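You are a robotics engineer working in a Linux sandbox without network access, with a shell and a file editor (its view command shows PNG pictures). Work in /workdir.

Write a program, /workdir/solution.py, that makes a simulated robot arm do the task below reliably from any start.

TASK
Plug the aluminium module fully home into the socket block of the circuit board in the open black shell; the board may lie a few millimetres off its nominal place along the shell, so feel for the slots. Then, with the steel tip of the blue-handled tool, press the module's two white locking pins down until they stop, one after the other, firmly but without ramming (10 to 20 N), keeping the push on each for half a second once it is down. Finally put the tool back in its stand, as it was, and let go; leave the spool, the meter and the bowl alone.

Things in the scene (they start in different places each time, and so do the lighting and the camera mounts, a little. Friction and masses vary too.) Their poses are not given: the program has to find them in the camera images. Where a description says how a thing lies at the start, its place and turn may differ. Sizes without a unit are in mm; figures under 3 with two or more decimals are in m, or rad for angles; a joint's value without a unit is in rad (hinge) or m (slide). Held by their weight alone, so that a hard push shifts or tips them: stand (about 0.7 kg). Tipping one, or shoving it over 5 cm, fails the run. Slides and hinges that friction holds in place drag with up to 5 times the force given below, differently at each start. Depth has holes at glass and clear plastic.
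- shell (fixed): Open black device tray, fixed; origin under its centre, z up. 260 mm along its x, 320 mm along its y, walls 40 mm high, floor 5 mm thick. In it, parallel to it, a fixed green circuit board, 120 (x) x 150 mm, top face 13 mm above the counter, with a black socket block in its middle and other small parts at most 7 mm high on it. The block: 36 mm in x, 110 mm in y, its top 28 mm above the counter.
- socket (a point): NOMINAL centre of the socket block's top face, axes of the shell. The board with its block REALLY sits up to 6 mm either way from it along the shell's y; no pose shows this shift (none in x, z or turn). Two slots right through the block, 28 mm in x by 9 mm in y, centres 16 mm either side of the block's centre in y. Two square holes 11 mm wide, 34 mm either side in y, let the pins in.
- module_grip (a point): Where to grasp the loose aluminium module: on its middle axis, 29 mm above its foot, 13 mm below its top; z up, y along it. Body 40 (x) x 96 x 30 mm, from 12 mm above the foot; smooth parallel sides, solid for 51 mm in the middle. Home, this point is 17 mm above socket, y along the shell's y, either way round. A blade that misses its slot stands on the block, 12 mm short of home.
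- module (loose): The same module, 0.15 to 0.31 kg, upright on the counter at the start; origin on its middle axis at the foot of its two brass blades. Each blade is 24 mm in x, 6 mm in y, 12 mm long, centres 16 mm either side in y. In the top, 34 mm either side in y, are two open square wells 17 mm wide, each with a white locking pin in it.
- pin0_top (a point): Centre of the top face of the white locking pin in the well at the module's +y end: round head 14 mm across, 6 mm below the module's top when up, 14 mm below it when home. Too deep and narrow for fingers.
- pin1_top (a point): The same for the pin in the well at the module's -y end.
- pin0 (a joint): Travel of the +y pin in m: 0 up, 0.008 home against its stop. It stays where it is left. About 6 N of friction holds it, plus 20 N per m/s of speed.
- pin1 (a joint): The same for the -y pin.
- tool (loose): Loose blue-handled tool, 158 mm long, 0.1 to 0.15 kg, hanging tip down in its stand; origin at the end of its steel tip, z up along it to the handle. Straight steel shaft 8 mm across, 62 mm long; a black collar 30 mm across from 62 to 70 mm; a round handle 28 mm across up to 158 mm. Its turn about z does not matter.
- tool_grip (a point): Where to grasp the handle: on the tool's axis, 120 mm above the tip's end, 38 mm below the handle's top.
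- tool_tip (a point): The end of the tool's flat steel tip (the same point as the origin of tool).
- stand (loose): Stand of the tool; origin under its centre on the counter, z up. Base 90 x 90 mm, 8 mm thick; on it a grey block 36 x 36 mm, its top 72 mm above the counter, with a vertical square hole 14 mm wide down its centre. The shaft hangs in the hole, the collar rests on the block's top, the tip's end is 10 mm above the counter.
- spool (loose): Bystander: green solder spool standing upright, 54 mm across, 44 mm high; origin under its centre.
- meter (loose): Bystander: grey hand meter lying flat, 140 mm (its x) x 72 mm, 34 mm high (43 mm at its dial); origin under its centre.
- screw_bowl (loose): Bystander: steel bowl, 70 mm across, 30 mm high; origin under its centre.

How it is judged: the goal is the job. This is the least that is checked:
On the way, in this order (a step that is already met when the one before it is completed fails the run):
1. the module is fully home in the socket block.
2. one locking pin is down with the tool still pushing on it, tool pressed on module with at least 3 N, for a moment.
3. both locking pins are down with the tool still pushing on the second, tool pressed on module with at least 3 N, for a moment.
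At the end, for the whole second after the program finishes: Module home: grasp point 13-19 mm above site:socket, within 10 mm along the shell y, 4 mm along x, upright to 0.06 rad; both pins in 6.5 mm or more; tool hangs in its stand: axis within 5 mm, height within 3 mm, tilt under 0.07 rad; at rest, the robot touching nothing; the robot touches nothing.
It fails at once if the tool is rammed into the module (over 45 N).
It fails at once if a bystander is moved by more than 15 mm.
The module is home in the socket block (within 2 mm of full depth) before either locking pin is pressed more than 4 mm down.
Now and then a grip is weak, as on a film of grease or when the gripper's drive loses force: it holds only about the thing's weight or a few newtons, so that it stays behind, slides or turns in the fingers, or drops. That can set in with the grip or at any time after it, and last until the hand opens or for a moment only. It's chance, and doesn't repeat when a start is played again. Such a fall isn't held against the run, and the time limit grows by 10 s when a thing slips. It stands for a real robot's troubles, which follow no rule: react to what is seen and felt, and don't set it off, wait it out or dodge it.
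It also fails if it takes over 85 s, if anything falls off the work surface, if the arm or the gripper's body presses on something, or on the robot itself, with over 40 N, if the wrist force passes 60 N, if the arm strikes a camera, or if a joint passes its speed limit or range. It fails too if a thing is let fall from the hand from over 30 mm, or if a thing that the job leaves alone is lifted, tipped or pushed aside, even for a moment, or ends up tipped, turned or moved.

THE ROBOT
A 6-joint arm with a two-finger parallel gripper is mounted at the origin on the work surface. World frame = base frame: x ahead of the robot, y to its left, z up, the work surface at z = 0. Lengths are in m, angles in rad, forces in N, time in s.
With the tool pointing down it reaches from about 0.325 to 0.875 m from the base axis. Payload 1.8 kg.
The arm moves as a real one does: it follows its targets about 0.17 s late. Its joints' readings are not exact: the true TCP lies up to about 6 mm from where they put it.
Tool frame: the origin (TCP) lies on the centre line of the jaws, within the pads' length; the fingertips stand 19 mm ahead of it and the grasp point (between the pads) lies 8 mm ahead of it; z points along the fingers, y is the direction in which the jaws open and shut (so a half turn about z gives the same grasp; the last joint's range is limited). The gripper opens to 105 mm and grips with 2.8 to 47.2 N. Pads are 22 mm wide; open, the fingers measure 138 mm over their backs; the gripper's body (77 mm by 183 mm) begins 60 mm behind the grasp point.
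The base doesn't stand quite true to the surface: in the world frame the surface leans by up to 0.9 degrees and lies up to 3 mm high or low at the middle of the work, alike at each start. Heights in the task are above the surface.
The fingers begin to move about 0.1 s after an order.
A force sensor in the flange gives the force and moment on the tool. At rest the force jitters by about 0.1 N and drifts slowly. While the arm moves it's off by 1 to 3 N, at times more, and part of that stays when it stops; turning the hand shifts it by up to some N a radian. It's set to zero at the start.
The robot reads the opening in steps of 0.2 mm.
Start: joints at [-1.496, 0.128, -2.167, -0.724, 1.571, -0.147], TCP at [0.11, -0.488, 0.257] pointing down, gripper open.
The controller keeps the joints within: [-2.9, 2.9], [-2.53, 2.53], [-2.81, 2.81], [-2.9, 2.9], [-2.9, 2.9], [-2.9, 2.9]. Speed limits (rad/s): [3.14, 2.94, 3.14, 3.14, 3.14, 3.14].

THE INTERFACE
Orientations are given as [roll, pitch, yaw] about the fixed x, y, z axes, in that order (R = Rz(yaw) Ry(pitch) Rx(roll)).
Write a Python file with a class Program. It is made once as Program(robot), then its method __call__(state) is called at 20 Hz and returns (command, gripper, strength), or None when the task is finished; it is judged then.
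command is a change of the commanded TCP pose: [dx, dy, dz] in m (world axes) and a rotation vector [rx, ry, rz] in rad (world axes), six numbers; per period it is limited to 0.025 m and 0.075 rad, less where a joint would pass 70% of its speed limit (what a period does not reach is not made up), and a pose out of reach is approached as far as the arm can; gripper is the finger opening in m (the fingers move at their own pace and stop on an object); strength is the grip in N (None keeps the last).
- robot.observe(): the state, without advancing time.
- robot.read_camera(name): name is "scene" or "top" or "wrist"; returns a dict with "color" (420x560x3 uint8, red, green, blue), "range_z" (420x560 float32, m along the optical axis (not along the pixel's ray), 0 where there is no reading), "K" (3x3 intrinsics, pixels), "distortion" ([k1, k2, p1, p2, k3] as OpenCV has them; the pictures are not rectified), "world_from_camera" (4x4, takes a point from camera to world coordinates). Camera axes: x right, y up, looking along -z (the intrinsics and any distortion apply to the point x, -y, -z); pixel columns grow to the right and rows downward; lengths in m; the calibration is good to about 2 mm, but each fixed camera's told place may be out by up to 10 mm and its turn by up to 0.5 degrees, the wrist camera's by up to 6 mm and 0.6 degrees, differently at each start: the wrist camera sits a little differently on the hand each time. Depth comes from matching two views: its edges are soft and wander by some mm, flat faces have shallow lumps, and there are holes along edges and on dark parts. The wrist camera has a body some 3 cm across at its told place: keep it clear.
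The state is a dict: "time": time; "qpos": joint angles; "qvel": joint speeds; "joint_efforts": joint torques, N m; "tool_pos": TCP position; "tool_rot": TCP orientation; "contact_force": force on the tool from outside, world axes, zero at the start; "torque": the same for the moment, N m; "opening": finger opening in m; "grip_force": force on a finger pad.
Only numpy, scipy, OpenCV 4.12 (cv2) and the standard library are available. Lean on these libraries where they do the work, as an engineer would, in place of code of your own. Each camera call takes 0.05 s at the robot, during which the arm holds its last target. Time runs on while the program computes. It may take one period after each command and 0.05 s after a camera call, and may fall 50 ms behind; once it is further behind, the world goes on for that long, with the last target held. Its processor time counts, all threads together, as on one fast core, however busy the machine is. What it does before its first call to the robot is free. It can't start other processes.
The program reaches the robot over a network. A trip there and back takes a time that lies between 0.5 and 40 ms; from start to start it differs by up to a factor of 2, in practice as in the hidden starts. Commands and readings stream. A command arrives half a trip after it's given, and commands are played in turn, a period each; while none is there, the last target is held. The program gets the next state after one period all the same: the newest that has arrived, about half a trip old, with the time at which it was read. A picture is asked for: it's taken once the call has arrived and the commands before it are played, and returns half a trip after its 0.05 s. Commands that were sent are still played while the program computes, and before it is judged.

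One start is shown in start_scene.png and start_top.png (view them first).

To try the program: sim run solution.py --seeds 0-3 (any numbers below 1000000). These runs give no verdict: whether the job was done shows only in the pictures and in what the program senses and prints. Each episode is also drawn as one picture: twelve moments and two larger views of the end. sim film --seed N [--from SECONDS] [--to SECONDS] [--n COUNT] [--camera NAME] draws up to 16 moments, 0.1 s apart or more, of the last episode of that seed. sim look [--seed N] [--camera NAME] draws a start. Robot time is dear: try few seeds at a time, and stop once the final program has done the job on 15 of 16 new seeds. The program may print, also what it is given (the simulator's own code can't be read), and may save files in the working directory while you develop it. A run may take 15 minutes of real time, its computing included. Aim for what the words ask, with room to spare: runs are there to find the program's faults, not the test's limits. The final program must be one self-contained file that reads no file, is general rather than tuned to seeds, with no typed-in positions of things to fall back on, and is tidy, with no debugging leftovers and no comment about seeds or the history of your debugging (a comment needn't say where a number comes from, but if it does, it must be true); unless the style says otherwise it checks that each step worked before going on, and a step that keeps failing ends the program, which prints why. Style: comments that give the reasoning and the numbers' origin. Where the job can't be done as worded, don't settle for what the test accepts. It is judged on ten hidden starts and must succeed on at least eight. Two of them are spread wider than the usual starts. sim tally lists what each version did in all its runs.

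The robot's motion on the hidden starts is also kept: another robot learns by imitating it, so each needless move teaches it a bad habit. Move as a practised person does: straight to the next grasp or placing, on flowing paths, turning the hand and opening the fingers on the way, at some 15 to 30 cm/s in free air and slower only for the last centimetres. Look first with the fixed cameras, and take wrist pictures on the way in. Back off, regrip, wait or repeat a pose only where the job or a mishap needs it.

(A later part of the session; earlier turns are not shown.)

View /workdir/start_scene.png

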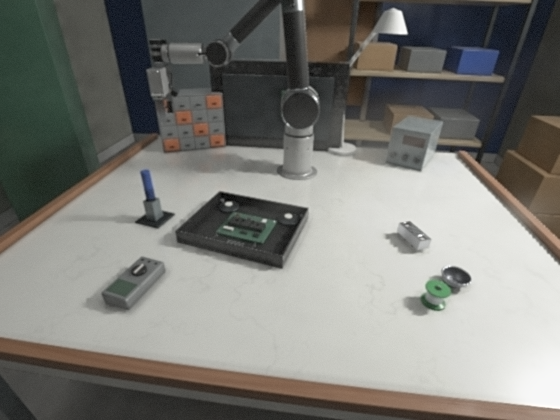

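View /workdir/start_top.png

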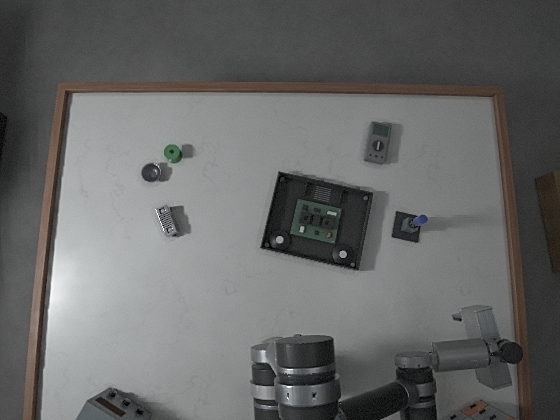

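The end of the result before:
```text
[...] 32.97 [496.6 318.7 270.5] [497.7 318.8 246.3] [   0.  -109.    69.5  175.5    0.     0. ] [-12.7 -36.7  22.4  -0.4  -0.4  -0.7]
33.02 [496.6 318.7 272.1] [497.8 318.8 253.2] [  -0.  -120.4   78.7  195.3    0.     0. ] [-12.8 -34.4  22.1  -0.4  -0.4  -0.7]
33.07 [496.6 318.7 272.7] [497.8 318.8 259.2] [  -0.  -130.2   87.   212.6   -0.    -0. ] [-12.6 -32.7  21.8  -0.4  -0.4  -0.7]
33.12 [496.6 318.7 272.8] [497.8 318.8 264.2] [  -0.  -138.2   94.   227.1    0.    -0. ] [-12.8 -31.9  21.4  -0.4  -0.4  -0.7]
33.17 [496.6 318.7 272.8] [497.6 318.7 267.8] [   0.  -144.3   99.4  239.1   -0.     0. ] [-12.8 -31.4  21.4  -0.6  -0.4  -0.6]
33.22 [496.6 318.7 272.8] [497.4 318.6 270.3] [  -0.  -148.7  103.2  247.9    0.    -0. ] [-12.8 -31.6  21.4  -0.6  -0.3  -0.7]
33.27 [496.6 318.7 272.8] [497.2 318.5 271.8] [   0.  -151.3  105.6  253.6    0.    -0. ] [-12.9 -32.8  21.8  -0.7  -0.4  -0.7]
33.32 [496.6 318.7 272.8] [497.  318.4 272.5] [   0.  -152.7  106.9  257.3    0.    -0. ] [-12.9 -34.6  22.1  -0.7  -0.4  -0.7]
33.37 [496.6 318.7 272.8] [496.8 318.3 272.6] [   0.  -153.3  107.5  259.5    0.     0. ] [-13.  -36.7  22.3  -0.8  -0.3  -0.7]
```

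```bash
cd /workdir; python3 - <<'E'
s=open('solution.py').read()
s=s.replace('''SHAFT = 62 * MM
''','''SHAFT, SHAFT_RADIUS, COLLAR = 62 * MM, 4 * MM, 8 * MM
PLATE_WIDTH, PLATE_TOP, STAND_TOP = 90 * MM, 8 * MM, 72 * MM
''')
s=s.replace('''HANDLE_STENCIL =''','''PLATE_STENCIL = stencil([PLATE_WIDTH / 2] * 2, lambda x, y: np.maximum(abs(x), abs(y)) < PLATE_WIDTH / 2)
HANDLE_STENCIL =''')
s=s.replace('''

# ------------------------------------------------------------------------------ motion
''','''

def find_stand(view, guess, turns=np.arange(-2, 3) * 0.04):
    """The mouth of the stand's hole near `guess`, or None. The tool hides the hole itself, so
    this goes by the base plate, of which about half stays in sight."""
    plate = guess @ frame(z=PLATE_TOP - STAND_TOP)
    pose, fit = match(view, face_evidence(view, plate, PLATE_TOP / 2), plate, PLATE_STENCIL,
                      15 * MM, turns)
    return pose @ frame(z=STAND_TOP - PLATE_TOP) if fit > 0.25 else None


def find_held_tool(view):
    """The tool's tip in the hand's frame (z along the tool), or None.

    The axis is fitted to the handle and the shaft; the handle's top gives the place along it.
    """
    points = view.cloud(view.hand)[view.valid].astype(float)
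    # A strip between the pads, up to the gripper's body.
    points = points[(abs(points[:, 1]) < 9 * MM) & (abs(points[:, 0]) < 45 * MM)
                    & (points[:, 2] < 50 * MM) & (points[:, 2] > -TOOL_LENGTH - 10 * MM)]
    if (points[:, 2] > -30 * MM).sum() < 300:
        return None
    top = np.percentile(points[:, 2], 97)
    side = points[(points[:, 2] < top - 8 * MM) & (points[:, 2] > top - 55 * MM)]
    slope, front = np.polyfit(side[:, 2], side[:, 0], 1)
    pose = frame(front + slope * top - HANDLE_RADIUS, 0, top, pitch=np.arctan(slope))
    for _ in range(2):
        local = apply(inv(pose), points)
        off_axis = np.hypot(local[:, 0], local[:, 1])
        lid = local[(off_axis < 9 * MM) & (local[:, 2] > -8 * MM), 2]
        if len(lid) < 30:
            return None
        pose = pose @ frame(z=np.median(lid))
        along = TOOL_LENGTH + local[:, 2] - np.median(lid)
        on_handle = (along > SHAFT + COLLAR) & (along < TOOL_LENGTH - 5 * MM)
        on_shaft = (along > 5 * MM) & (along < SHAFT / 2)
        radius = np.where(on_handle, HANDLE_RADIUS, SHAFT_RADIUS)
        use = np.flatnonzero((on_handle & (np.arange(len(along)) % 8 == 0) | on_shaft)
                             & (abs(off_axis - radius) < 6 * MM))

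        def moved(p):       # the jaws leave it no room to lean towards a pad
            return pose @ frame(p[0], p[1], pitch=p[2])

        fit = least_squares(
            lambda p: np.hypot(*apply(inv(moved(p)), points[use]).T[:2]) - radius[use],
            np.zeros(3), loss="soft_l1", f_scale=0.5 * MM, x_scale=[MM, MM, 0.01], max_nfev=8)
        pose = moved(fit.x)
    return pose @ frame(z=-TOOL_LENGTH)


# ------------------------------------------------------------------------------ motion
''')
open('solution.py','w').write(s)
E
cat > dev/t2.py <<'E'
from m import *
from solution import *
import time
np.set_printoptions(precision=1,suppress=True,linewidth=200)
for k in sys.argv[1:]:
    log,views=load(k);h=views[-1][2]['handle'];g=h@frame(z=STAND_TOP-TOOL_TOP)
    t=time.time();s=find_stand(views[4][1],g,np.arange(0,np.pi/2,.07));print('stand',coords(inv(g)@s)*1e3,time.time()-t)
    s2=find_stand(views[6][1],s);print('  later',s2 is not None and (s2-s)[:3,3]*1e3, 'module opening',[l['st']['opening'] for l in log if 'plug_module' in l['names']][10])
    for i in(5,6):
        t=time.time();p=find_held_tool(views[i][1]);print('  tool',coords(p)*1e3,views[i][2]['tip']*1e3,time.time()-t)
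E
python3 dev/t2.py 000 001 002; python3 dev/p.py 001 5.9 7.9;  python3 dev/p.py 002 8.2 9.6
```

```text
stand [  -1.5   -2.1    0.  1330.     0.     0. ] 0.03522157669067383
  later [-4.1 -1.1  0. ] module opening 0.039798
  tool [  -2.8    0.6 -127.4    0.    11.9    0. ] [   0.     0.  -127.7] 0.031029701232910156
  tool [  -3.1    0.5 -127.4    0.    14.2    0. ] [   0.     0.  -127.7] 0.029246091842651367
stand [  0.8  -0.4   0.  140.    0.    0. ] 0.025242090225219727
  later [-4.2 -2.1  0. ] module opening 0.039798
  tool [  -0.2    0.8 -128.9    0.    -5.2    0. ] [   0.     0.  -128.8] 0.01607489585876465
  tool [  -0.4    0.8 -128.9    0.    -4.2    0. ] [   0.     0.  -128.8] 0.013831377029418945
stand [ -0.3  -0.3   0.  140.    0.    0. ] 0.02625584602355957
  later [-3.8  3.7  0. ] module opening 0.039798
  tool [  -1.7    0.3 -128.5    0.     0.6    0. ] [   0.     0.  -128.5] 0.016253232955932617
  tool [  -2.     0.3 -128.5    0.     2.3    0. ] [   0.     0.  -128.5] 0.016723155975341797
5.91 plug_module/run [676.1 -70.1  70.2] [675.3 -70.1  86.2] [ 3.  -1.4 -2.6] 39.8 45.0
5.96 plug_module/run [676.1 -70.1  69. ] [675.7 -70.1  82. ] [ 3.3 -1.  -2.6] 39.8 45.0
6.01 feel_down/creep [676.1 -70.1  67.8] [675.9 -70.2  77.7] [ 3.  -0.6 -2.6] 39.8 45.0
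6.15 feel_down/creep [676.2 -70.2  67. ] [675.7 -70.3  68.9] [ 3.1 -1.  -3.2] 39.8 45.0
6.20 feel_down/creep [676.4 -70.2  66.2] [675.9 -70.3  67.8] [ 3.  -1.1 -2.9] 39.8 45.0
6.25 feel_down/creep [676.4 -70.2  65.6] [676.2 -70.4  67.7] [ 2.8 -1.2 -2.8] 39.8 45.0
6.30 feel_down/creep [676.4 -70.2  64.8] [676.5 -70.5  67.7] [-0.2 -0.3  0.1] 39.8 45.0
6.35 feel_down/creep [676.4 -70.2  64.1] [676.9 -70.5  67.7] [-0.1  0.   0.4] 39.8 45.0
6.40 feel_down/creep [676.4 -70.2  63.3] [677.5 -70.7  67.5] [-0.  -0.3  0.1] 39.8 45.0
6.45 feel_down/creep [676.4 -70.2  62.6] [677.7 -70.7  67. ] [-0.1  0.1  0.2] 39.8 45.0
6.50 feel_down/creep [676.4 -70.2  61.8] [677.7 -70.7  66.1] [-0.3  0.1  0.1] 39.8 45.0
6.55 feel_down/creep [676.4 -70.2  61.1] [677.6 -70.7  65.1] [-0.4 -0.4  0. ] 39.8 45.0
6.60 feel_down/creep [676.4 -70.2  60.3] [677.5 -70.7  64.1] [-0.2 -0.3  0.1] 39.8 45.0
6.65 feel_down/creep [676.4 -70.2  59.6] [677.4 -70.6  63.2] [-0.  -0.1 -0.2] 39.8 45.0
6.70 feel_down/creep [676.4 -70.2  58.8] [677.4 -70.6  62.3] [0.2 0.1 0.2] 39.8 45.0
6.75 feel_down/creep [676.4 -70.2  58.1] [677.3 -70.6  61.5] [0.1 0.2 0.4] 39.8 45.0
6.80 feel_down/creep [676.4 -70.2  57.3] [677.3 -70.6  60.8] [-0.3  0.   0.2] 39.8 45.0
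6.85 feel_down/creep [676.4 -70.2  56.6] [677.3 -70.6  60. ] [ 0.3 -0.1  0.3] 39.8 45.0
6.90 feel_down/creep [676.4 -70.2  55.8] [677.3 -70.6  59.2] [-0.5 -0.2  0.8] 39.8 45.0
6.95 feel_down/creep [676.4 -70.2  55.1] [677.2 -70.6  58.5] [-0.4  0.1  0.5] 39.8 45.0
7.00 feel_down/creep [676.4 -70.2  54.3] [677.2 -70.6  57.7] [-0.3  0.4  0.1] 39.8 45.0
7.05 feel_down/creep [676.4 -70.2  53.6] [677.2 -70.6  56.9] [-0.1 -0.4  0.3] 39.8 45.0
7.10 feel_down/creep [676.4 -70.2  52.8] [677.1 -70.6  56.1] [-0.2  0.3  0.3] 39.8 45.0
7.15 feel_down/creep [676.4 -70.2  52.1] [677.1 -70.6  55.3] [-0.2  0.1  0.2] 39.8 45.0
7.20 feel_down/creep [676.4 -70.2  51.3] [677.  -70.6  54.5] [-0.1  0.3 -0. ] 39.8 45.0
7.25 feel_down/creep [676.4 -70.2  50.6] [677.3 -70.6  53.9] [-0.3 -0.  -0.4] 39.8 45.0
7.30 plug_module/creep [676.4 -70.2  50.4] [677.6 -70.7  53.5] [ 0.2 -0.1  0. ] 39.8 45.0
7.35 plug_module/creep [676.4 -70.2  50.2] [677.7 -70.7  52.8] [0.3 0.2 0.4] 39.8 45.0
7.40 plug_module/creep [676.4 -70.2  50. ] [677.6 -70.7  52. ] [-0.  -0.2  0.4] 39.8 45.0
7.45 plug_module/creep [676.4 -70.2  49.8] [677.6 -70.5  51.3] [0.2 0.  0.1] 39.8 45.0
7.50 plug_module/creep [676.4 -70.2  49.6] [677.5 -70.5  50.6] [ 0.2 -0.3  0.1] 39.8 45.0
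7.55 plug_module/creep [676.4 -70.2  49.4] [677.5 -70.5  50.3] [-0.6  0.   2.6] 39.8 45.0
7.60 plug_module/creep [676.4 -70.2  49.2] [677.7 -70.5  50.3] [-0.  -0.1  2.1] 39.8 45.0
7.65 plug_module/release [676.4 -70.2  49.2] [677.7 -70.5  50.3] [-2.2  0.2  5. ] 39.8 45.0
7.70 plug_module/release [676.4 -70.2  49.2] [677.8 -70.5  50.3] [-4.2  0.7  7.1] 39.8 45.0
7.75 plug_module/release [676.4 -70.2  49.2] [677.8 -70.5  50.3] [-6.3  1.3  9.3] 39.8 45.0
7.80 plug_module/release [676.4 -70.2  49.2] [677.9 -70.6  50.3] [0.5 0.3 3.5] 40.4 0.0
7.85 plug_module/release [676.4 -70.2  49.2] [677.9 -70.6  50.1] [ 0.3 -0.1  3. ] 46.2 0.0
7.90 pick_tool/wait [676.4 -70.2  49.3] [677.8 -70.5  49.8] [0.  0.3 2.7] 54.5 0.0
8.23 feel_down/creep [622.2   9.6  65. ] [623.2   9.6  67.8] [-0.1  0.   0. ] 39.8 45.0
8.28 feel_down/creep [622.2   9.6  64.3] [623.6   9.6  68. ] [ 0.1 -0.  -0. ] 39.8 45.0
8.33 feel_down/creep [622.2   9.6  63.5] [623.9   9.5  68.1] [-0.1 -0.2 -0.3] 39.8 45.0
8.38 feel_down/creep [622.2   9.6  62.8] [624.1   9.5  67.8] [-0.1 -0.3  0.2] 39.8 45.0
8.43 feel_down/creep [622.2   9.6  62. ] [624.1   9.5  67.2] [ 0.3 -0.2 -0. ] 39.8 45.0
8.48 feel_down/creep [622.2   9.6  61.3] [624.1   9.5  66.4] [ 0.6 -0.3 -0.2] 39.8 45.0
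8.53 feel_down/creep [622.2   9.6  60.5] [624.    9.5  65.4] [0.2 0.2 0.1] 39.8 45.0
8.58 feel_down/creep [622.2   9.6  59.8] [623.9   9.5  64.5] [ 0.2 -0.2 -0.7] 39.8 45.0
8.63 feel_down/creep [622.2   9.6  59. ] [623.9   9.5  63.6] [ 0.2 -0.5 -0.2] 39.8 45.0
8.68 feel_down/creep [622.2   9.6  58.3] [623.8   9.6  62.8] [ 0.5 -0.1 -0.1] 39.8 45.0
8.73 feel_down/creep [622.2   9.6  57.5] [623.8   9.6  62. ] [ 0.5 -0.2 -0.9] 39.8 45.0
8.78 feel_down/creep [622.2   9.6  56.8] [623.8   9.6  61.2] [ 0.2 -0.2 -0.5] 39.8 45.0
8.83 feel_down/creep [622.2   9.6  56. ] [623.5   9.6  60.3] [ 0.3 -0.6  0.4] 39.8 45.0
8.88 feel_down/creep [622.2   9.6  55.3] [623.    9.7  59.2] [ 0.3 -0.1 -0.2] 39.8 45.0
8.93 feel_down/creep [622.2   9.6  54.5] [622.7   9.7  58.2] [ 0.6  0.1 -0.3] 39.8 45.0
8.98 feel_down/creep [622.2   9.6  53.8] [622.6   9.7  57.3] [ 0.4 -0.1 -0.1] 39.8 45.0
9.03 feel_down/creep [622.2   9.6  53. ] [622.5   9.7  56.6] [-0.2  0.1 -0.5] 39.8 45.0
9.08 feel_down/creep [622.2   9.6  52.3] [622.5   9.7  55.8] [ 0.4  0.2 -0.3] 39.8 45.0
9.13 feel_down/creep [622.2   9.6  51.5] [622.4   9.7  55. ] [ 0.2 -0.3 -0.5] 39.8 45.0
9.18 feel_down/creep [622.2   9.6  50.8] [622.4   9.7  54.2] [ 0.4 -0.2 -0.4] 39.8 45.0
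9.23 plug_module/creep [622.2   9.6  50.6] [622.3   9.7  53.4] [ 0.3 -0.1 -0.2] 39.8 45.0
9.28 plug_module/creep [622.2   9.6  50.4] [622.3   9.7  52.7] [ 0.5 -0.5 -0.3] 39.8 45.0
9.33 plug_module/creep [622.2   9.6  50.2] [622.2   9.7  51.9] [ 0.2 -0.2 -0.3] 39.8 45.0
9.38 plug_module/creep [622.2   9.6  50. ] [622.1   9.7  51.1] [-0.2 -0.2  0.1] 39.8 45.0
9.43 plug_module/release [622.2   9.6  50. ] [622.3   9.7  50.8] [-0.4  0.7  5.7] 39.8 45.0
9.48 plug_module/release [622.2   9.6  50. ] [622.6   9.7  50.8] [-1.3  0.2  6.6] 39.8 45.0
9.53 plug_module/release [622.2   9.6  50. ] [622.6   9.7  50.8] [-1.2 -0.3  8. ] 39.8 45.0
9.58 plug_module/release [622.2   9.6  50. ] [622.7   9.7  50.8] [-0.3 -0.5  6.2] 40.0 7.8
```

```bash
cd /workdir; python3 - <<'E'
s=open('solution.py').read()
head=s[:s.index('# ------------------------------------------------------------------------------ motion')]
a=head.index('# Hand and arm.');b=head.index('class Mishap')
head=head[:a]+'''# Hand and arm.
GRASP_AHEAD, TIPS_AHEAD = 8 * MM, 19 * MM
GRIP = 45.0                     # near the most: the tool has to pass the push on by friction
CLEAR_OPENING = 32 * MM         # opened this much wider than the thing to be grasped
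# A pace is a top speed and the time to reach it. The controller allows 0.5 m/s and 1.5 rad/s.
FREE, TURN = (0.28, 0.5), (1.1, 0.5)
NEAR = (0.16, 0.5)
# Measured: at the free pace's acceleration the shoulder lags and the hand swerves by 6 mm,
# which a hole with 3 mm of play does not allow. This pace has a quarter of that acceleration.
GENTLE = (0.11, 0.75)
MIN_RADIUS = 0.36               # paths keep outside the 0.325 m that the arm cannot reach
MAX_TWIST = 2.55                # last joint's 2.9 rad, less the arm's sideways offset and a margin
FEEL_SPEED = 0.015              # the arm's lag overruns an unforeseen stop by 3 mm at this speed
FORCE_GAIN = 0.5 * MM           # m/s per N; calm with that lag at the measured 4 to 8 N/mm
TOUCH = 4.0                     # well clear of the force sensor's jitter once it is zeroed
BUMP = 28.0                     # well above its wander of up to 8 N, and below every limit
PRESS = 15.0                    # middle of the 10 to 20 N asked for
MAX_PRESS = 36.0                # a pin may drag with five times its 6 N; 45 N counts as ramming
HOLD = 0.6                      # the half second asked for, and two periods to spare
TRIES = 4


'''+head[b:]
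tail='''# ------------------------------------------------------------------------------ motion

class Stroke:
    """One smooth move of the hand's six coordinates. Strokes add up where they overlap, which
    rounds the corners of a path and lets a correction blend into a move that is under way."""

    def __init__(self, change, start, duration, ramp, bow):
        self.change, self.start, self.duration, self.bow = change, start, duration, bow
        self.ramp, self.end = min(ramp, duration / 2), start + duration

    def progress(self, time):
        """0 to 1, at a steady speed between two half-cosine ramps."""
        ramp = self.ramp

        def run_up(t):
            within = np.clip(t, 0, ramp)
            return (within - ramp / np.pi * np.sin(np.pi * within / ramp)) / 2 + max(t - ramp, 0)

        t = np.clip(time - self.start, 0, self.duration)
        return (run_up(t) - run_up(t - self.duration + ramp)) / (self.duration - ramp)

    def remaining(self, time):
        done = self.progress(time)
        return self.change * (1 - done) - self.bow * 4 * done * (1 - done)


def stroke_time(distance, pace):
    speed, ramp = pace
    if distance > speed * ramp:
        return distance / speed + ramp
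    return max(2 * np.sqrt(distance * ramp / speed), 0.25)


class Arm:
    """The hand's commanded path and its senses, in the counter's frame.

    `goal` is where the strokes end and `sent` is the last target, both as from coords(); `hand`
    is the pose as read. The methods that take time are generators of one command per period.
    """

    def __init__(self, robot):
        self.robot = robot
        self.counter = np.eye(4)            # the counter's frame in the world
        self.strokes, self.clock, self.sink = [], 0.0, 0.0
        self.opening, self.held_width = None, None
        self.forces, self.tare = deque(maxlen=5), np.zeros(3)

    def sense(self, state):
        self.state = state
        tool = frame(*state["tool_pos"], *state["tool_rot"][::-1])
        self.hand = inv(self.counter) @ tool @ FLIP
        self.forces.append(np.array(state["contact_force"]))

    def calibrate(self):
        """Find the wrist camera's mount and the counter; returns the top camera's view."""
        shots = {name: self.robot.read_camera(name) for name in ("wrist", "scene", "top")}
        self.mount = self.told_mount = inv(self.hand) @ shots["wrist"]["world_from_camera"] @ FLIP
        # Each camera may be turned by half a degree, so the counter's lean is the mean of what
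        # the three see, and the wrist camera is turned to agree with that.
        leans = [counter_plane(self.view(name, shot))[:2] for name, shot in shots.items()]
        lean = np.mean(leans, axis=0)
        turn = tipped([*-lean, 1]) @ inv(tipped([*-leans[0], 1]))
        self.mount = self.told_mount.copy()
        self.mount[:3, :3] = (inv(self.hand) @ turn @ self.hand @ self.told_mount)[:3, :3]
        shift = mount_error(View("wrist", shots["wrist"], self.mount), self.state["opening"])
        self.mount = frame(*shift) @ self.mount
        # The counter's height is the wrist camera's, as that shares the arm's error.
        self.counter = frame(z=counter_plane(self.view("wrist", shots["wrist"]))[2]) @ tipped([*-lean, 1])
        self.sense(self.state)
        self.goal = coords(self.hand)
        self.sent = self.goal.copy()
        self.opening = self.state["opening"]
        return self.view("top", shots["top"])

    def view(self, name, shot):
        camera = inv(self.counter) @ shot["world_from_camera"] @ FLIP
        if name != "wrist":
            return View(name, shot, camera)
        hand = camera @ inv(self.told_mount)
        return View(name, shot, hand @ self.mount, hand)

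    def look(self, name="wrist"):
        return self.view(name, self.robot.read_camera(name))

    @property
    def z(self):
        return self.hand[2, 3]

    @property
    def force(self):
        return self.forces[-1] - self.tare

    def zero_force(self):
        """The sensor wanders by some N with every move, so it is zeroed just before a contact."""
        self.tare = np.median(self.forces, axis=0)

    def step(self):
        self.clock += PERIOD
        self.goal[2] -= self.sink * PERIOD
        self.strokes = [s for s in self.strokes if s.end > self.clock]
        target = self.goal - sum(s.remaining(self.clock) for s in self.strokes)
        before, after = self.counter @ frame(*self.sent), self.counter @ frame(*target)
        turn = Rotation.from_matrix(after[:3, :3] @ before[:3, :3].T).as_rotvec()
        self.sent = target
        yield np.r_[after[:3, 3] - before[:3, 3], turn], self.opening, GRIP
        if self.held_width and self.state["opening"] < self.held_width - 8 * MM:
            self.held_width = None
            self.halt()
            raise Mishap("it slipped out of the fingers")

    def run(self, leave=0.0):
        """Play the strokes until only `leave` seconds of them are left."""
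        touching = np.linalg.norm(self.forces[-1]) > BUMP / 2
        while any(s.end - self.clock > leave for s in self.strokes):
            yield from self.step()
            if np.linalg.norm(self.forces[-1]) > BUMP and not touching:
                self.halt()
                self.goal[:3] = self.hand[:3, 3]
                raise Mishap("the hand ran into something")

    def wait(self, seconds):
        for _ in range(round(seconds / PERIOD)):
            yield from self.step()

    def settle(self, within=1.5 * MM):
        """Play all strokes and let the arm catch up."""
        yield from self.run()
        for _ in range(6):
            if np.linalg.norm(self.hand[:3, 3] - self.goal[:3]) < within:
                break
            yield from self.step()

    def halt(self):
        self.strokes, self.sink, self.goal = [], 0.0, self.sent.copy()

    def add(self, change, delay, duration, pace, bow=0.0):
        stroke = Stroke(change, self.clock + delay, duration, pace[1], bow)
        self.strokes.append(stroke)
        self.goal = self.goal + change
        return stroke

    def lift_to(self, z, pace=FREE, delay=0.0):
        change = np.array([0, 0, z - self.goal[2], 0, 0, 0])
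        return self.add(change, delay, stroke_time(abs(change[2]), pace), pace)

    def glide_to(self, pose, pace=FREE, delay=0.0):
        """Move across to `pose` and turn the hand to it, the way round that the wrist allows."""
        target = coords(pose)
        bearing = np.arctan2(target[1], target[0])
        target[3] = bearing + wrap(target[3] - bearing)
        change = (target - self.goal) * [1, 1, 0, 1, 1, 1]
        # A straight line may cut too near the base: then bow it outwards.
        share = np.linspace(0, 1, 21)[:, None]
        line, bow = self.goal[:2] + share * change[:2], np.zeros(6)
        least = min(MIN_RADIUS, *np.linalg.norm(line[[0, -1]], axis=1)) - MM
        while np.linalg.norm(line + 4 * share * (1 - share) * bow[:2], axis=1).min() < least:
            bow[:2] += 10 * MM * line[10] / np.linalg.norm(line[10])
        duration = max(stroke_time(np.linalg.norm(change[:2]), pace),
                       stroke_time(np.linalg.norm(change[3:]), TURN))
        return self.add(change, delay, duration, pace, bow)

    def dive(self, z):
        """Start down, so as to pass z at the feeling speed. A stop on the way would let the
        joints stick, and they break loose one by one, which throws the hand 2 mm sideways."""
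        distance = self.goal[2] - z
        if distance > 8 * MM:
            duration = stroke_time(distance - 8 * MM, GENTLE)
            self.add(np.array([0, 0, FEEL_SPEED * duration - distance, 0, 0, 0]), 0, duration, GENTLE)
        self.sink = FEEL_SPEED

    def feel_down(self, z, limit):
        """Go down until the target is at z; returns False if the force passes `limit` first."""
        self.sink = FEEL_SPEED
        while self.sent[2] > z + self.sink * PERIOD / 2:
            if self.force[2] > limit:
                # Take back the part of the descent that the lagging arm has not made yet.
                self.halt()
                self.goal[2] = max(self.goal[2], self.z - MM)
                return False
            yield from self.step()
        self.sink = 0.0
        return True

    def enter(self, mouth):
        """Feel down through a hole whose mouth is met with the hand at the height `mouth`;
        returns False if what is held stands on the rim. The arm is 3 mm behind its target."""
        if not (yield from self.feel_down(mouth, 2 * TOUCH)):
            return False
        self.zero_force()
        return (yield from self.feel_down(mouth - 6 * MM, TOUCH))

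    def lean(self, force, across=(0, 0)):
        """One period of pushing down with `force`, while moving across at the given speed."""
        self.goal[:3] += np.array([*across, FORCE_GAIN * (self.force[2] - force)]) * PERIOD
        yield from self.step()

    def set_down(self, z):
        """Lower what is held until it rests, which is expected at z; returns whether it does."""
        if not (yield from self.feel_down(z, TOUCH)):
            return True
        for _ in range(30):
            yield from self.lean(2.5 * TOUCH)
            if self.force[2] > TOUCH:
                return True
        return False

    def grasp(self, width):
        self.opening = 0.0
        for _ in range(25):
            before = self.state["opening"]
            yield from self.step()
            if self.state["grip_force"] > 1 and abs(self.state["opening"] - before) < MM:
                break
        if abs(self.state["opening"] - width) > 4 * MM:
            raise Mishap(f"the fingers closed to {self.state['opening'] / MM:.0f} mm")
        self.held_width = self.state["opening"]
        # The arm is at rest: take out what the sum of the commands has drifted from its reading.
        drift = self.hand[:3, 3] - self.sent[:3]
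        self.sent[:3] += drift
        self.goal[:3] += drift

    def release(self, opening):
        self.held_width, self.opening = None, opening
        start = self.state["opening"]
        for _ in range(15):
            yield from self.step()
            if self.state["opening"] > min(start + 2 * MM, opening - MM):
                break


# ------------------------------------------------------------------------------ the job

def twist(pose):
    """About the last joint's angle with the hand at `pose`."""
    x, y, _, yaw = coords(pose)[:4]
    return wrap(yaw - np.arctan2(y, x))


def either_way(pose):
    """The pose and its half turn, as far as the last joint can reach them."""
    return [p for p in (pose, pose @ frame(yaw=np.pi)) if abs(twist(p)) < MAX_TWIST]


def level(pose):
    return frame(*coords(pose)[:4])


class Program:
    """The steps of the job. Kept up to date are the poses of `module`, `board`, `handle` (its
    top) and `stand` (the hole's mouth), and, in the hand's frame, `in_hand` (the module) and
    `tip` (the tool)."""

    def __init__(self, robot):
        self.arm = Arm(robot)
        self.commands = self.job()

    def __call__(self, state):
        self.arm.sense(state)
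        try:
            return next(self.commands, None)
        except (Failure, Mishap) as reason:
            print(f"Stopped: {reason}.")
            return None

    def report(self, text):
        print(f"{self.arm.state['time']:5.1f} s  {text}")

    def job(self):
        arm = self.arm
        survey = Survey(arm.calibrate())
        self.board, self.handle = survey.board(), survey.handle()
        self.module = survey.module(self.board)
        self.stand, self.pins_left, self.located = None, [-1, 1], False
        yield from self.persist("plugging the module in", self.fit_module, self.recover_module)
        yield from self.persist("the work with the tool", self.use_tool, self.recover_tool)
        self.report("The module is home, both pins are down and the tool is back in its stand.")

    def persist(self, name, attempt, recover):
        for count in range(TRIES):
            try:
                if count:
                    yield from recover()
                return (yield from attempt())
            except Mishap as mishap:
                self.arm.halt()
                self.report(f"Mishap in {name}: {mishap}.")
        raise Failure(f"{name} failed {TRIES} times")

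    def sight(self, find, guess, name):
        """Measure a thing on the way in; failing that, once more from the end of the move."""
        pose = find(self.arm.look(), guess)
        if pose is None:
            yield from self.arm.settle()
            pose = find(self.arm.look(), guess)
        if pose is None:
            raise Mishap(f"the {name} is not where it was expected")
        return pose

    # ---- the module

    def fit_module(self):
        if not self.arm.held_width:
            yield from self.pick_module()
        yield from self.plug_module()

    def pick_module(self):
        arm = self.arm
        # Of the two ways round at the module and at the socket, take the least turning.
        now = twist(frame(*arm.goal))
        self.module, self.board = min(
            ((m, b) for m in either_way(self.module) for b in either_way(self.board)),
            key=lambda pair: abs(twist(pair[0]) - now) + 2 * abs(twist(pair[1]) - twist(pair[0])))
        arm.opening = MODULE_SIZE[1] + CLEAR_OPENING
        above = self.module @ frame(z=60 * MM)
        glide = arm.glide_to(above)
        # Come down during the end of the glide, but not within 15 cm of the tall tool: the
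        # hand is 183 mm wide.
        start = [0, glide.duration + 0.25 - stroke_time(abs(above[2, 3] - arm.goal[2]), FREE)]
        start += [t for t in np.arange(0, glide.duration, PERIOD) if np.linalg.norm(
            (arm.goal - glide.remaining(arm.clock + t))[:2] - self.handle[:2, 3]) < 0.15]
        arm.lift_to(above[2, 3], delay=max(start))
        yield from arm.run(leave=0.45)
        rough = self.module
        self.module = yield from self.sight(find_module, rough, "module")
        if self.module[2, 2] > np.cos(0.04):        # upright, within the depth's lumps
            self.module = level(self.module)
        if not self.located:                        # the top camera's error is much the same all over
            offset = frame(*(self.module - rough)[:3, 3])
            self.board, self.handle, self.located = offset @ self.board, offset @ self.handle, True
        grasp = self.module @ frame(z=GRASP_AHEAD - MODULE_GRIP)
        arm.glide_to(grasp, NEAR)
        arm.lift_to(grasp[2, 3], NEAR)
        yield from arm.settle(within=5 * MM)        # the fingers take 0.25 s to get there
        yield from arm.grasp(MODULE_SIZE[1])
        self.in_hand = inv(arm.hand) @ self.module

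    def home(self):
        """The hand's pose with the module home."""
        return self.board @ frame(z=HOME_TOP) @ inv(self.in_hand)

    def sight_socket(self):
        """Measure the board and the held module in one picture, so that the camera's errors
        cancel, and steer for the slots. Returns whether both were seen."""
        view = self.arm.look()
        module = find_module(view, view.hand @ self.in_hand, slack=15 * MM, rise=30 * MM,
                             max_tilt=0.7, max_turn=0)
        board = find_board(view, self.board)
        if module is not None:
            # The jaws fix the rest: it can only slide between the pads or turn about their axis.
            x, y, z, _, pitch, _ = coords(inv(view.hand) @ module)
            self.in_hand = frame(x, y, z, pitch=pitch)
        if board is not None:
            self.board = board
        self.arm.glide_to(self.home(), NEAR)
        return module is not None and board is not None

    def plug_module(self):
        arm = self.arm
        # The blades pass 20 mm above the tallest bystander (44 mm) and the shell's walls.
        rise = arm.lift_to(self.home()[2, 3] + 64 * MM - (BLOCK_TOP - BLADE), NEAR)
        arm.glide_to(self.home(), delay=0.5 * rise.duration)
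        yield from arm.run(leave=0.2)
        if not self.sight_socket():
            yield from arm.settle()
            if not self.sight_socket():
                raise Mishap("the board or the held module is not seen")
        arm.zero_force()
        arm.dive(self.home()[2, 3] + BLADE + 4 * MM)
        yield from arm.wait(0.3)
        self.sight_socket()
        home = self.home()[2, 3]
        if not (yield from arm.enter(home + BLADE)):
            yield from self.feel_for_slots()
        yield from arm.set_down(home)
        if arm.z > home + 3 * MM:
            raise Mishap("the module sticks short of home")

        self.module = arm.hand @ self.in_hand
        yield from arm.release(MODULE_SIZE[1] + CLEAR_OPENING)
        arm.lift_to(self.handle[2, 3] + TIPS_AHEAD + 22 * MM)
        yield from arm.wait(0.3)
        module = find_module(arm.look(), self.module)
        if module is None:
            raise Mishap("the module is not seen in the socket")
        offset = (inv(self.board) @ module)[:3, 3] - [0, 0, HOME_TOP]
        self.report(f"seated {offset / MM} {coords(module)[4:]}")
        if (abs(offset) > np.array([4, 4, 2]) * MM).any() or module[2, 2] < np.cos(0.04):
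            raise Mishap("the module is not home")
        self.module = level(module)

    def feel_for_slots(self):
        """The blades stand on the block: slide them over it, pressing lightly, until they drop.

        The slots leave 3 mm of play along the block and 4 mm across it, so the sweeps along it
        lie 3 mm apart. The first covers the 6 mm that the board may be off.
        """
        arm = self.arm
        self.report("The blades stand on the block; feeling for the slots.")
        yield from arm.wait(0.25)
        centre, top = arm.goal[:2].copy(), arm.z
        for spot in ((3, 0), (-6, 0), (6, 0), (4, 3), (-4, 3), (-4, -3), (4, -3)):
            target = centre + self.board[:2, :2] @ spot * MM
            while (gap := np.linalg.norm(target - arm.goal[:2])) > 0.3 * MM:
                yield from arm.lean(1.5 * TOUCH, (target - arm.goal[:2]) / gap * 0.006)
                if arm.z < top - MM and arm.force[2] < TOUCH / 2:
                    arm.goal[:2] = arm.hand[:2, 3]
                    if (yield from arm.feel_down(top - 6 * MM, 2 * TOUCH)):
                        return
        raise Mishap("the slots were not felt")

    def recover_module(self):
        """Still held, it is simply tried again. Otherwise look for it from above."""
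        arm = self.arm
        if arm.held_width:
            return
        yield from arm.release(MODULE_SIZE[1] + CLEAR_OPENING)
        arm.lift_to(max(arm.goal[2], 0.13))
        yield from arm.settle(within=5 * MM)
        module = find_module(arm.look(), self.module, slack=40 * MM, rise=30 * MM, max_tilt=0.6, max_turn=0.6)
        if module is None:
            raise Failure("the module is lost")
        self.module = module

    # ---- the tool

    def use_tool(self):
        if not self.arm.held_width:
            yield from self.pick_tool()
        while self.pins_left:
            yield from self.press_pin(self.pins_left[0])
            self.pins_left.pop(0)
        yield from self.return_tool()

    def facing(self, pose):
        """The round tool leaves the hand's turn free: keep it, if the last joint allows."""
        x, y, z = pose[:3, 3]
        bearing = np.arctan2(y, x)
        return frame(x, y, z, bearing + np.clip(self.arm.goal[3] - bearing, -MAX_TWIST, MAX_TWIST))

    def pick_tool(self):
        arm = self.arm
        arm.opening = 2 * HANDLE_RADIUS + CLEAR_OPENING + 10 * MM
        arm.glide_to(self.facing(self.handle))
        yield from arm.run(leave=0.1)
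        self.handle = yield from self.sight(find_handle, self.handle, "tool")
        grasp = self.facing(self.handle) @ frame(z=GRASP_AHEAD - TOOL_GRIP)
        arm.glide_to(grasp, NEAR)
        arm.lift_to(grasp[2, 3], NEAR)
        yield from arm.wait(0.2)
        mouth = self.handle @ frame(z=STAND_TOP - TOOL_TOP)
        stand = find_stand(arm.look(), mouth, np.arange(0, np.pi / 2, 0.07))
        self.stand = mouth if stand is None else stand
        yield from arm.settle(within=5 * MM)
        yield from arm.grasp(2 * HANDLE_RADIUS)
        self.tip = frame(z=self.handle[2, 3] - TOOL_LENGTH - arm.z)

        # Draw it out, and see that it has come along before moving sideways.
        arm.lift_to(arm.goal[2] + SHAFT + 18 * MM, GENTLE)
        yield from arm.run(leave=0.45)
        expected = self.tip[2, 3]
        if not self.sight_tip(arm.look()) or self.tip[2, 3] < expected - 5 * MM:
            arm.halt()
            arm.lift_to(self.stand[2, 3] - SHAFT - self.tip[2, 3], GENTLE)
            yield from arm.settle()
            yield from arm.release(2 * HANDLE_RADIUS + CLEAR_OPENING)
            raise Mishap("the tool slides in the fingers")

    def sight_tip(self, view):
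        tip = find_held_tool(view)
        if tip is not None:
            self.tip = tip
        return tip is not None

    def tip_on(self, pose):
        """The hand's pose that has the tool upright, with its tip at `pose`."""
        return pose @ inv(self.tip)

    def press_pin(self, end):
        """The far pin (-1) goes first: from there the camera sees the whole module."""
        arm = self.arm

        def rim():
            return self.tip_on(self.module @ frame(x=end * WELL_AT))

        first = np.linalg.norm(arm.goal[:2] - rim()[:2, 3]) > 3 * WELL_AT
        arm.glide_to(rim(), FREE if first else NEAR)
        yield from arm.run(leave=0.25)
        if first:
            view = arm.look()
            module = find_module(view, self.module, slack=10 * MM, max_turn=0.035)
            if module is not None and end < 0:
                self.module = level(module)
            self.sight_tip(view)
            arm.glide_to(rim(), NEAR)
        else:
            yield from arm.run(leave=0.1)
        top = rim()[2, 3]
        arm.zero_force()
        arm.dive(top + 4 * MM)
        if not (yield from arm.enter(top)):
            raise Mishap("the tip missed the well")
        yield from self.push_pin(top - PIN_UP - PIN_TRAVEL)
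        # Move on as soon as the tip is out of the well.
        rise = arm.lift_to(rim()[2, 3] + 10 * MM, GENTLE)
        yield from arm.wait(0.55 * rise.duration)

    def push_pin(self, stop):
        """Push the pin to its stop, which is expected with the hand at the height `stop`."""
        arm = self.arm
        # The arm gives by 1 mm or more under the pin's drag, so this leaves it just short.
        yield from arm.feel_down(stop - MM, MAX_PRESS)
        drag = np.median(arm.forces, axis=0)[2] - arm.tare[2]
        push = min(max(PRESS + 1, drag + 4), MAX_PRESS)
        still = deque(maxlen=round(HOLD / PERIOD) + 1)
        peak = 0.0
        for _ in range(round(5 / PERIOD)):
            yield from arm.lean(push)
            peak = max(peak, arm.force[2])
            if arm.z < stop - 5 * MM:
                raise Mishap("the tool slides up in the fingers")
            if arm.force[2] < push - 2:
                still.clear()
            still.append(arm.z)
            if len(still) == still.maxlen and np.ptp(still) < 0.5 * MM:
                self.report(f"Pin down: drag {drag:.1f} N, held with {arm.force[2]:.1f} N, peak {peak:.1f} N. {(stop-arm.z)/MM:.1f}")
                return
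        raise Mishap("the pin does not come to its stop")

    def return_tool(self):
        arm = self.arm

        def mouth():
            return self.tip_on(self.facing(self.stand))

        arm.lift_to(mouth()[2, 3] + 18 * MM, NEAR)
        arm.glide_to(mouth())
        yield from arm.run(leave=0.15)
        view = arm.look()
        stand = find_stand(view, self.stand)
        self.report(f"stand {stand is not None and (stand - self.stand)[:3, 3] / MM}")
        if stand is not None:
            self.stand = stand
        self.sight_tip(view)
        arm.glide_to(mouth(), NEAR)
        top = mouth()[2, 3]
        arm.zero_force()
        arm.dive(top + 4 * MM)
        if not (yield from arm.enter(top)):
            raise Mishap("the tip missed the stand's hole")
        arm.dive(top - SHAFT + 3 * MM)
        yield from arm.set_down(top - SHAFT)
        if arm.z > top - SHAFT + 3 * MM:
            raise Mishap("the tool sticks in the stand")
        yield from arm.release(2 * HANDLE_RADIUS + CLEAR_OPENING)
        self.handle = self.stand @ frame(z=TOOL_TOP - STAND_TOP)
        arm.lift_to(self.handle[2, 3] + TIPS_AHEAD + 22 * MM, NEAR)
        yield from arm.settle(within=3 * MM)
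        handle = find_handle(arm.look(), self.handle)
        self.report(f"handle {handle is not None and (handle - self.handle)[:3, 3] / MM}")
        if handle is None or (abs(handle - self.handle)[:3, 3] > np.array([6, 6, 2.5]) * MM).any():
            raise Mishap("the tool does not hang in its stand")

    def recover_tool(self):
        arm = self.arm
        if arm.held_width:
            arm.lift_to(self.stand[2, 3] + 18 * MM - self.tip[2, 3], GENTLE)
            yield from arm.run()
            return
        yield from arm.release(2 * HANDLE_RADIUS + CLEAR_OPENING)
        arm.lift_to(self.handle[2, 3] + TIPS_AHEAD + 22 * MM, NEAR)
        yield from arm.run()
'''
open('solution.py','w').write(head+tail)
E
sed -i "s/if hasattr(s,k)}/if getattr(s,k,None) is not None}/" dev/log.py
sim run dev/log.py --seeds 0-3
```

```text
seed 0: ran (32.82 s, 0.17 s of it while the program computed)
  peaks (forces smoothed over 0.04 s; joint_speed as a share of its limit): {'wrist_N': 15.77, 'joint_speed': 0.31}
  printed:
      8.3 s  seated [ 1.1029  1.2838 -0.4983] [-0.0028 -0.0051]
     19.4 s  Pin down: drag 12.6 N, held with 16.6 N, peak 16.6 N. 1.2
     24.7 s  Pin down: drag 12.2 N, held with 16.2 N, peak 16.2 N. 0.8
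     27.3 s  stand [-1.7355 -0.792   0.    ]
     31.4 s  handle [ 0.0197 -0.0533 -0.1921]
     31.4 s  The module is home, both pins are down and the tool is back in its stand.
    /workdir/data/r004_8997.pkl cpu [0.24 0.05 0.04 0.04 0.04 0.04]
seed 1: ran (30.5 s, 0.19 s of it while the program computed)
  peaks (forces smoothed over 0.04 s; joint_speed as a share of its limit): {'wrist_N': 15.68, 'joint_speed': 0.25}
  printed:
      9.0 s  seated [-1.1999 -0.1684  0.5737] [0.0062 0.0085]
     18.4 s  Pin down: drag 12.5 N, held with 16.2 N, peak 16.4 N. 0.2
     23.3 s  Pin down: drag 12.2 N, held with 15.8 N, peak 16.1 N. 0.6
     25.1 s  stand [-2.2825 -0.4812  0.    ]
     29.1 s  handle [ 1.3546  2.043  -0.0842]
     29.1 s  The module is home, both pins are down and the tool is back in its stand.
    /workdir/data/r003_9001.pkl cpu [0.26 0.05 0.04 0.03 0.03 0.03]
seed 2: ran (32.43 s, 0.17 s of it while the program computed)
  peaks (forces smoothed over 0.04 s; joint_speed as a share of its limit): {'wrist_N': 14.84, 'joint_speed': 0.3}
  printed:
     10.2 s  seated [ 0.26   -1.1528 -0.0485] [0.0011 0.0024]
     20.0 s  Pin down: drag 12.4 N, held with 16.1 N, peak 16.1 N. 1.4
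     24.9 s  Pin down: drag 9.7 N, held with 16.0 N, peak 16.0 N. 1.8
     26.9 s  stand [-2.3096  1.7824  0.    ]
     31.0 s  handle [1.4339 1.1956 0.1041]
     31.0 s  The module is home, both pins are down and the tool is back in its stand.
    /workdir/data/r006_8998.pkl cpu [0.24 0.05 0.04 0.03 0.03 0.03]
seed 3: ran (30.54 s, 0.18 s of it while the program computed)
  peaks (forces smoothed over 0.04 s; joint_speed as a share of its limit): {'wrist_N': 15.83, 'joint_speed': 0.27}
  printed:
      7.5 s  The blades stand on the block; feeling for the slots.
      9.6 s  seated [-0.2709 -1.9583  0.1036] [-0.0078  0.0002]
     18.8 s  Pin down: drag 7.0 N, held with 15.4 N, peak 15.6 N. 0.4
     23.1 s  Pin down: drag 12.3 N, held with 16.5 N, peak 16.6 N. 0.2
     25.1 s  stand [-2.7303 -1.1964  0.    ]
     29.1 s  handle [ 1.3088  1.8351 -0.1886]
     29.1 s  The module is home, both pins are down and the tool is back in its stand.
    /workdir/data/r005_8999.pkl cpu [0.26 0.05 0.05 0.04 0.03 0.03]
seed 0 drawn, picture: /workdir/pics/film_28_0.png
seed 1 drawn, picture: /workdir/pics/film_28_1.png
seed 2 drawn, picture: /workdir/pics/film_28_2.png
seed 3 drawn, picture: /workdir/pics/film_28_3.png
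4 run
```

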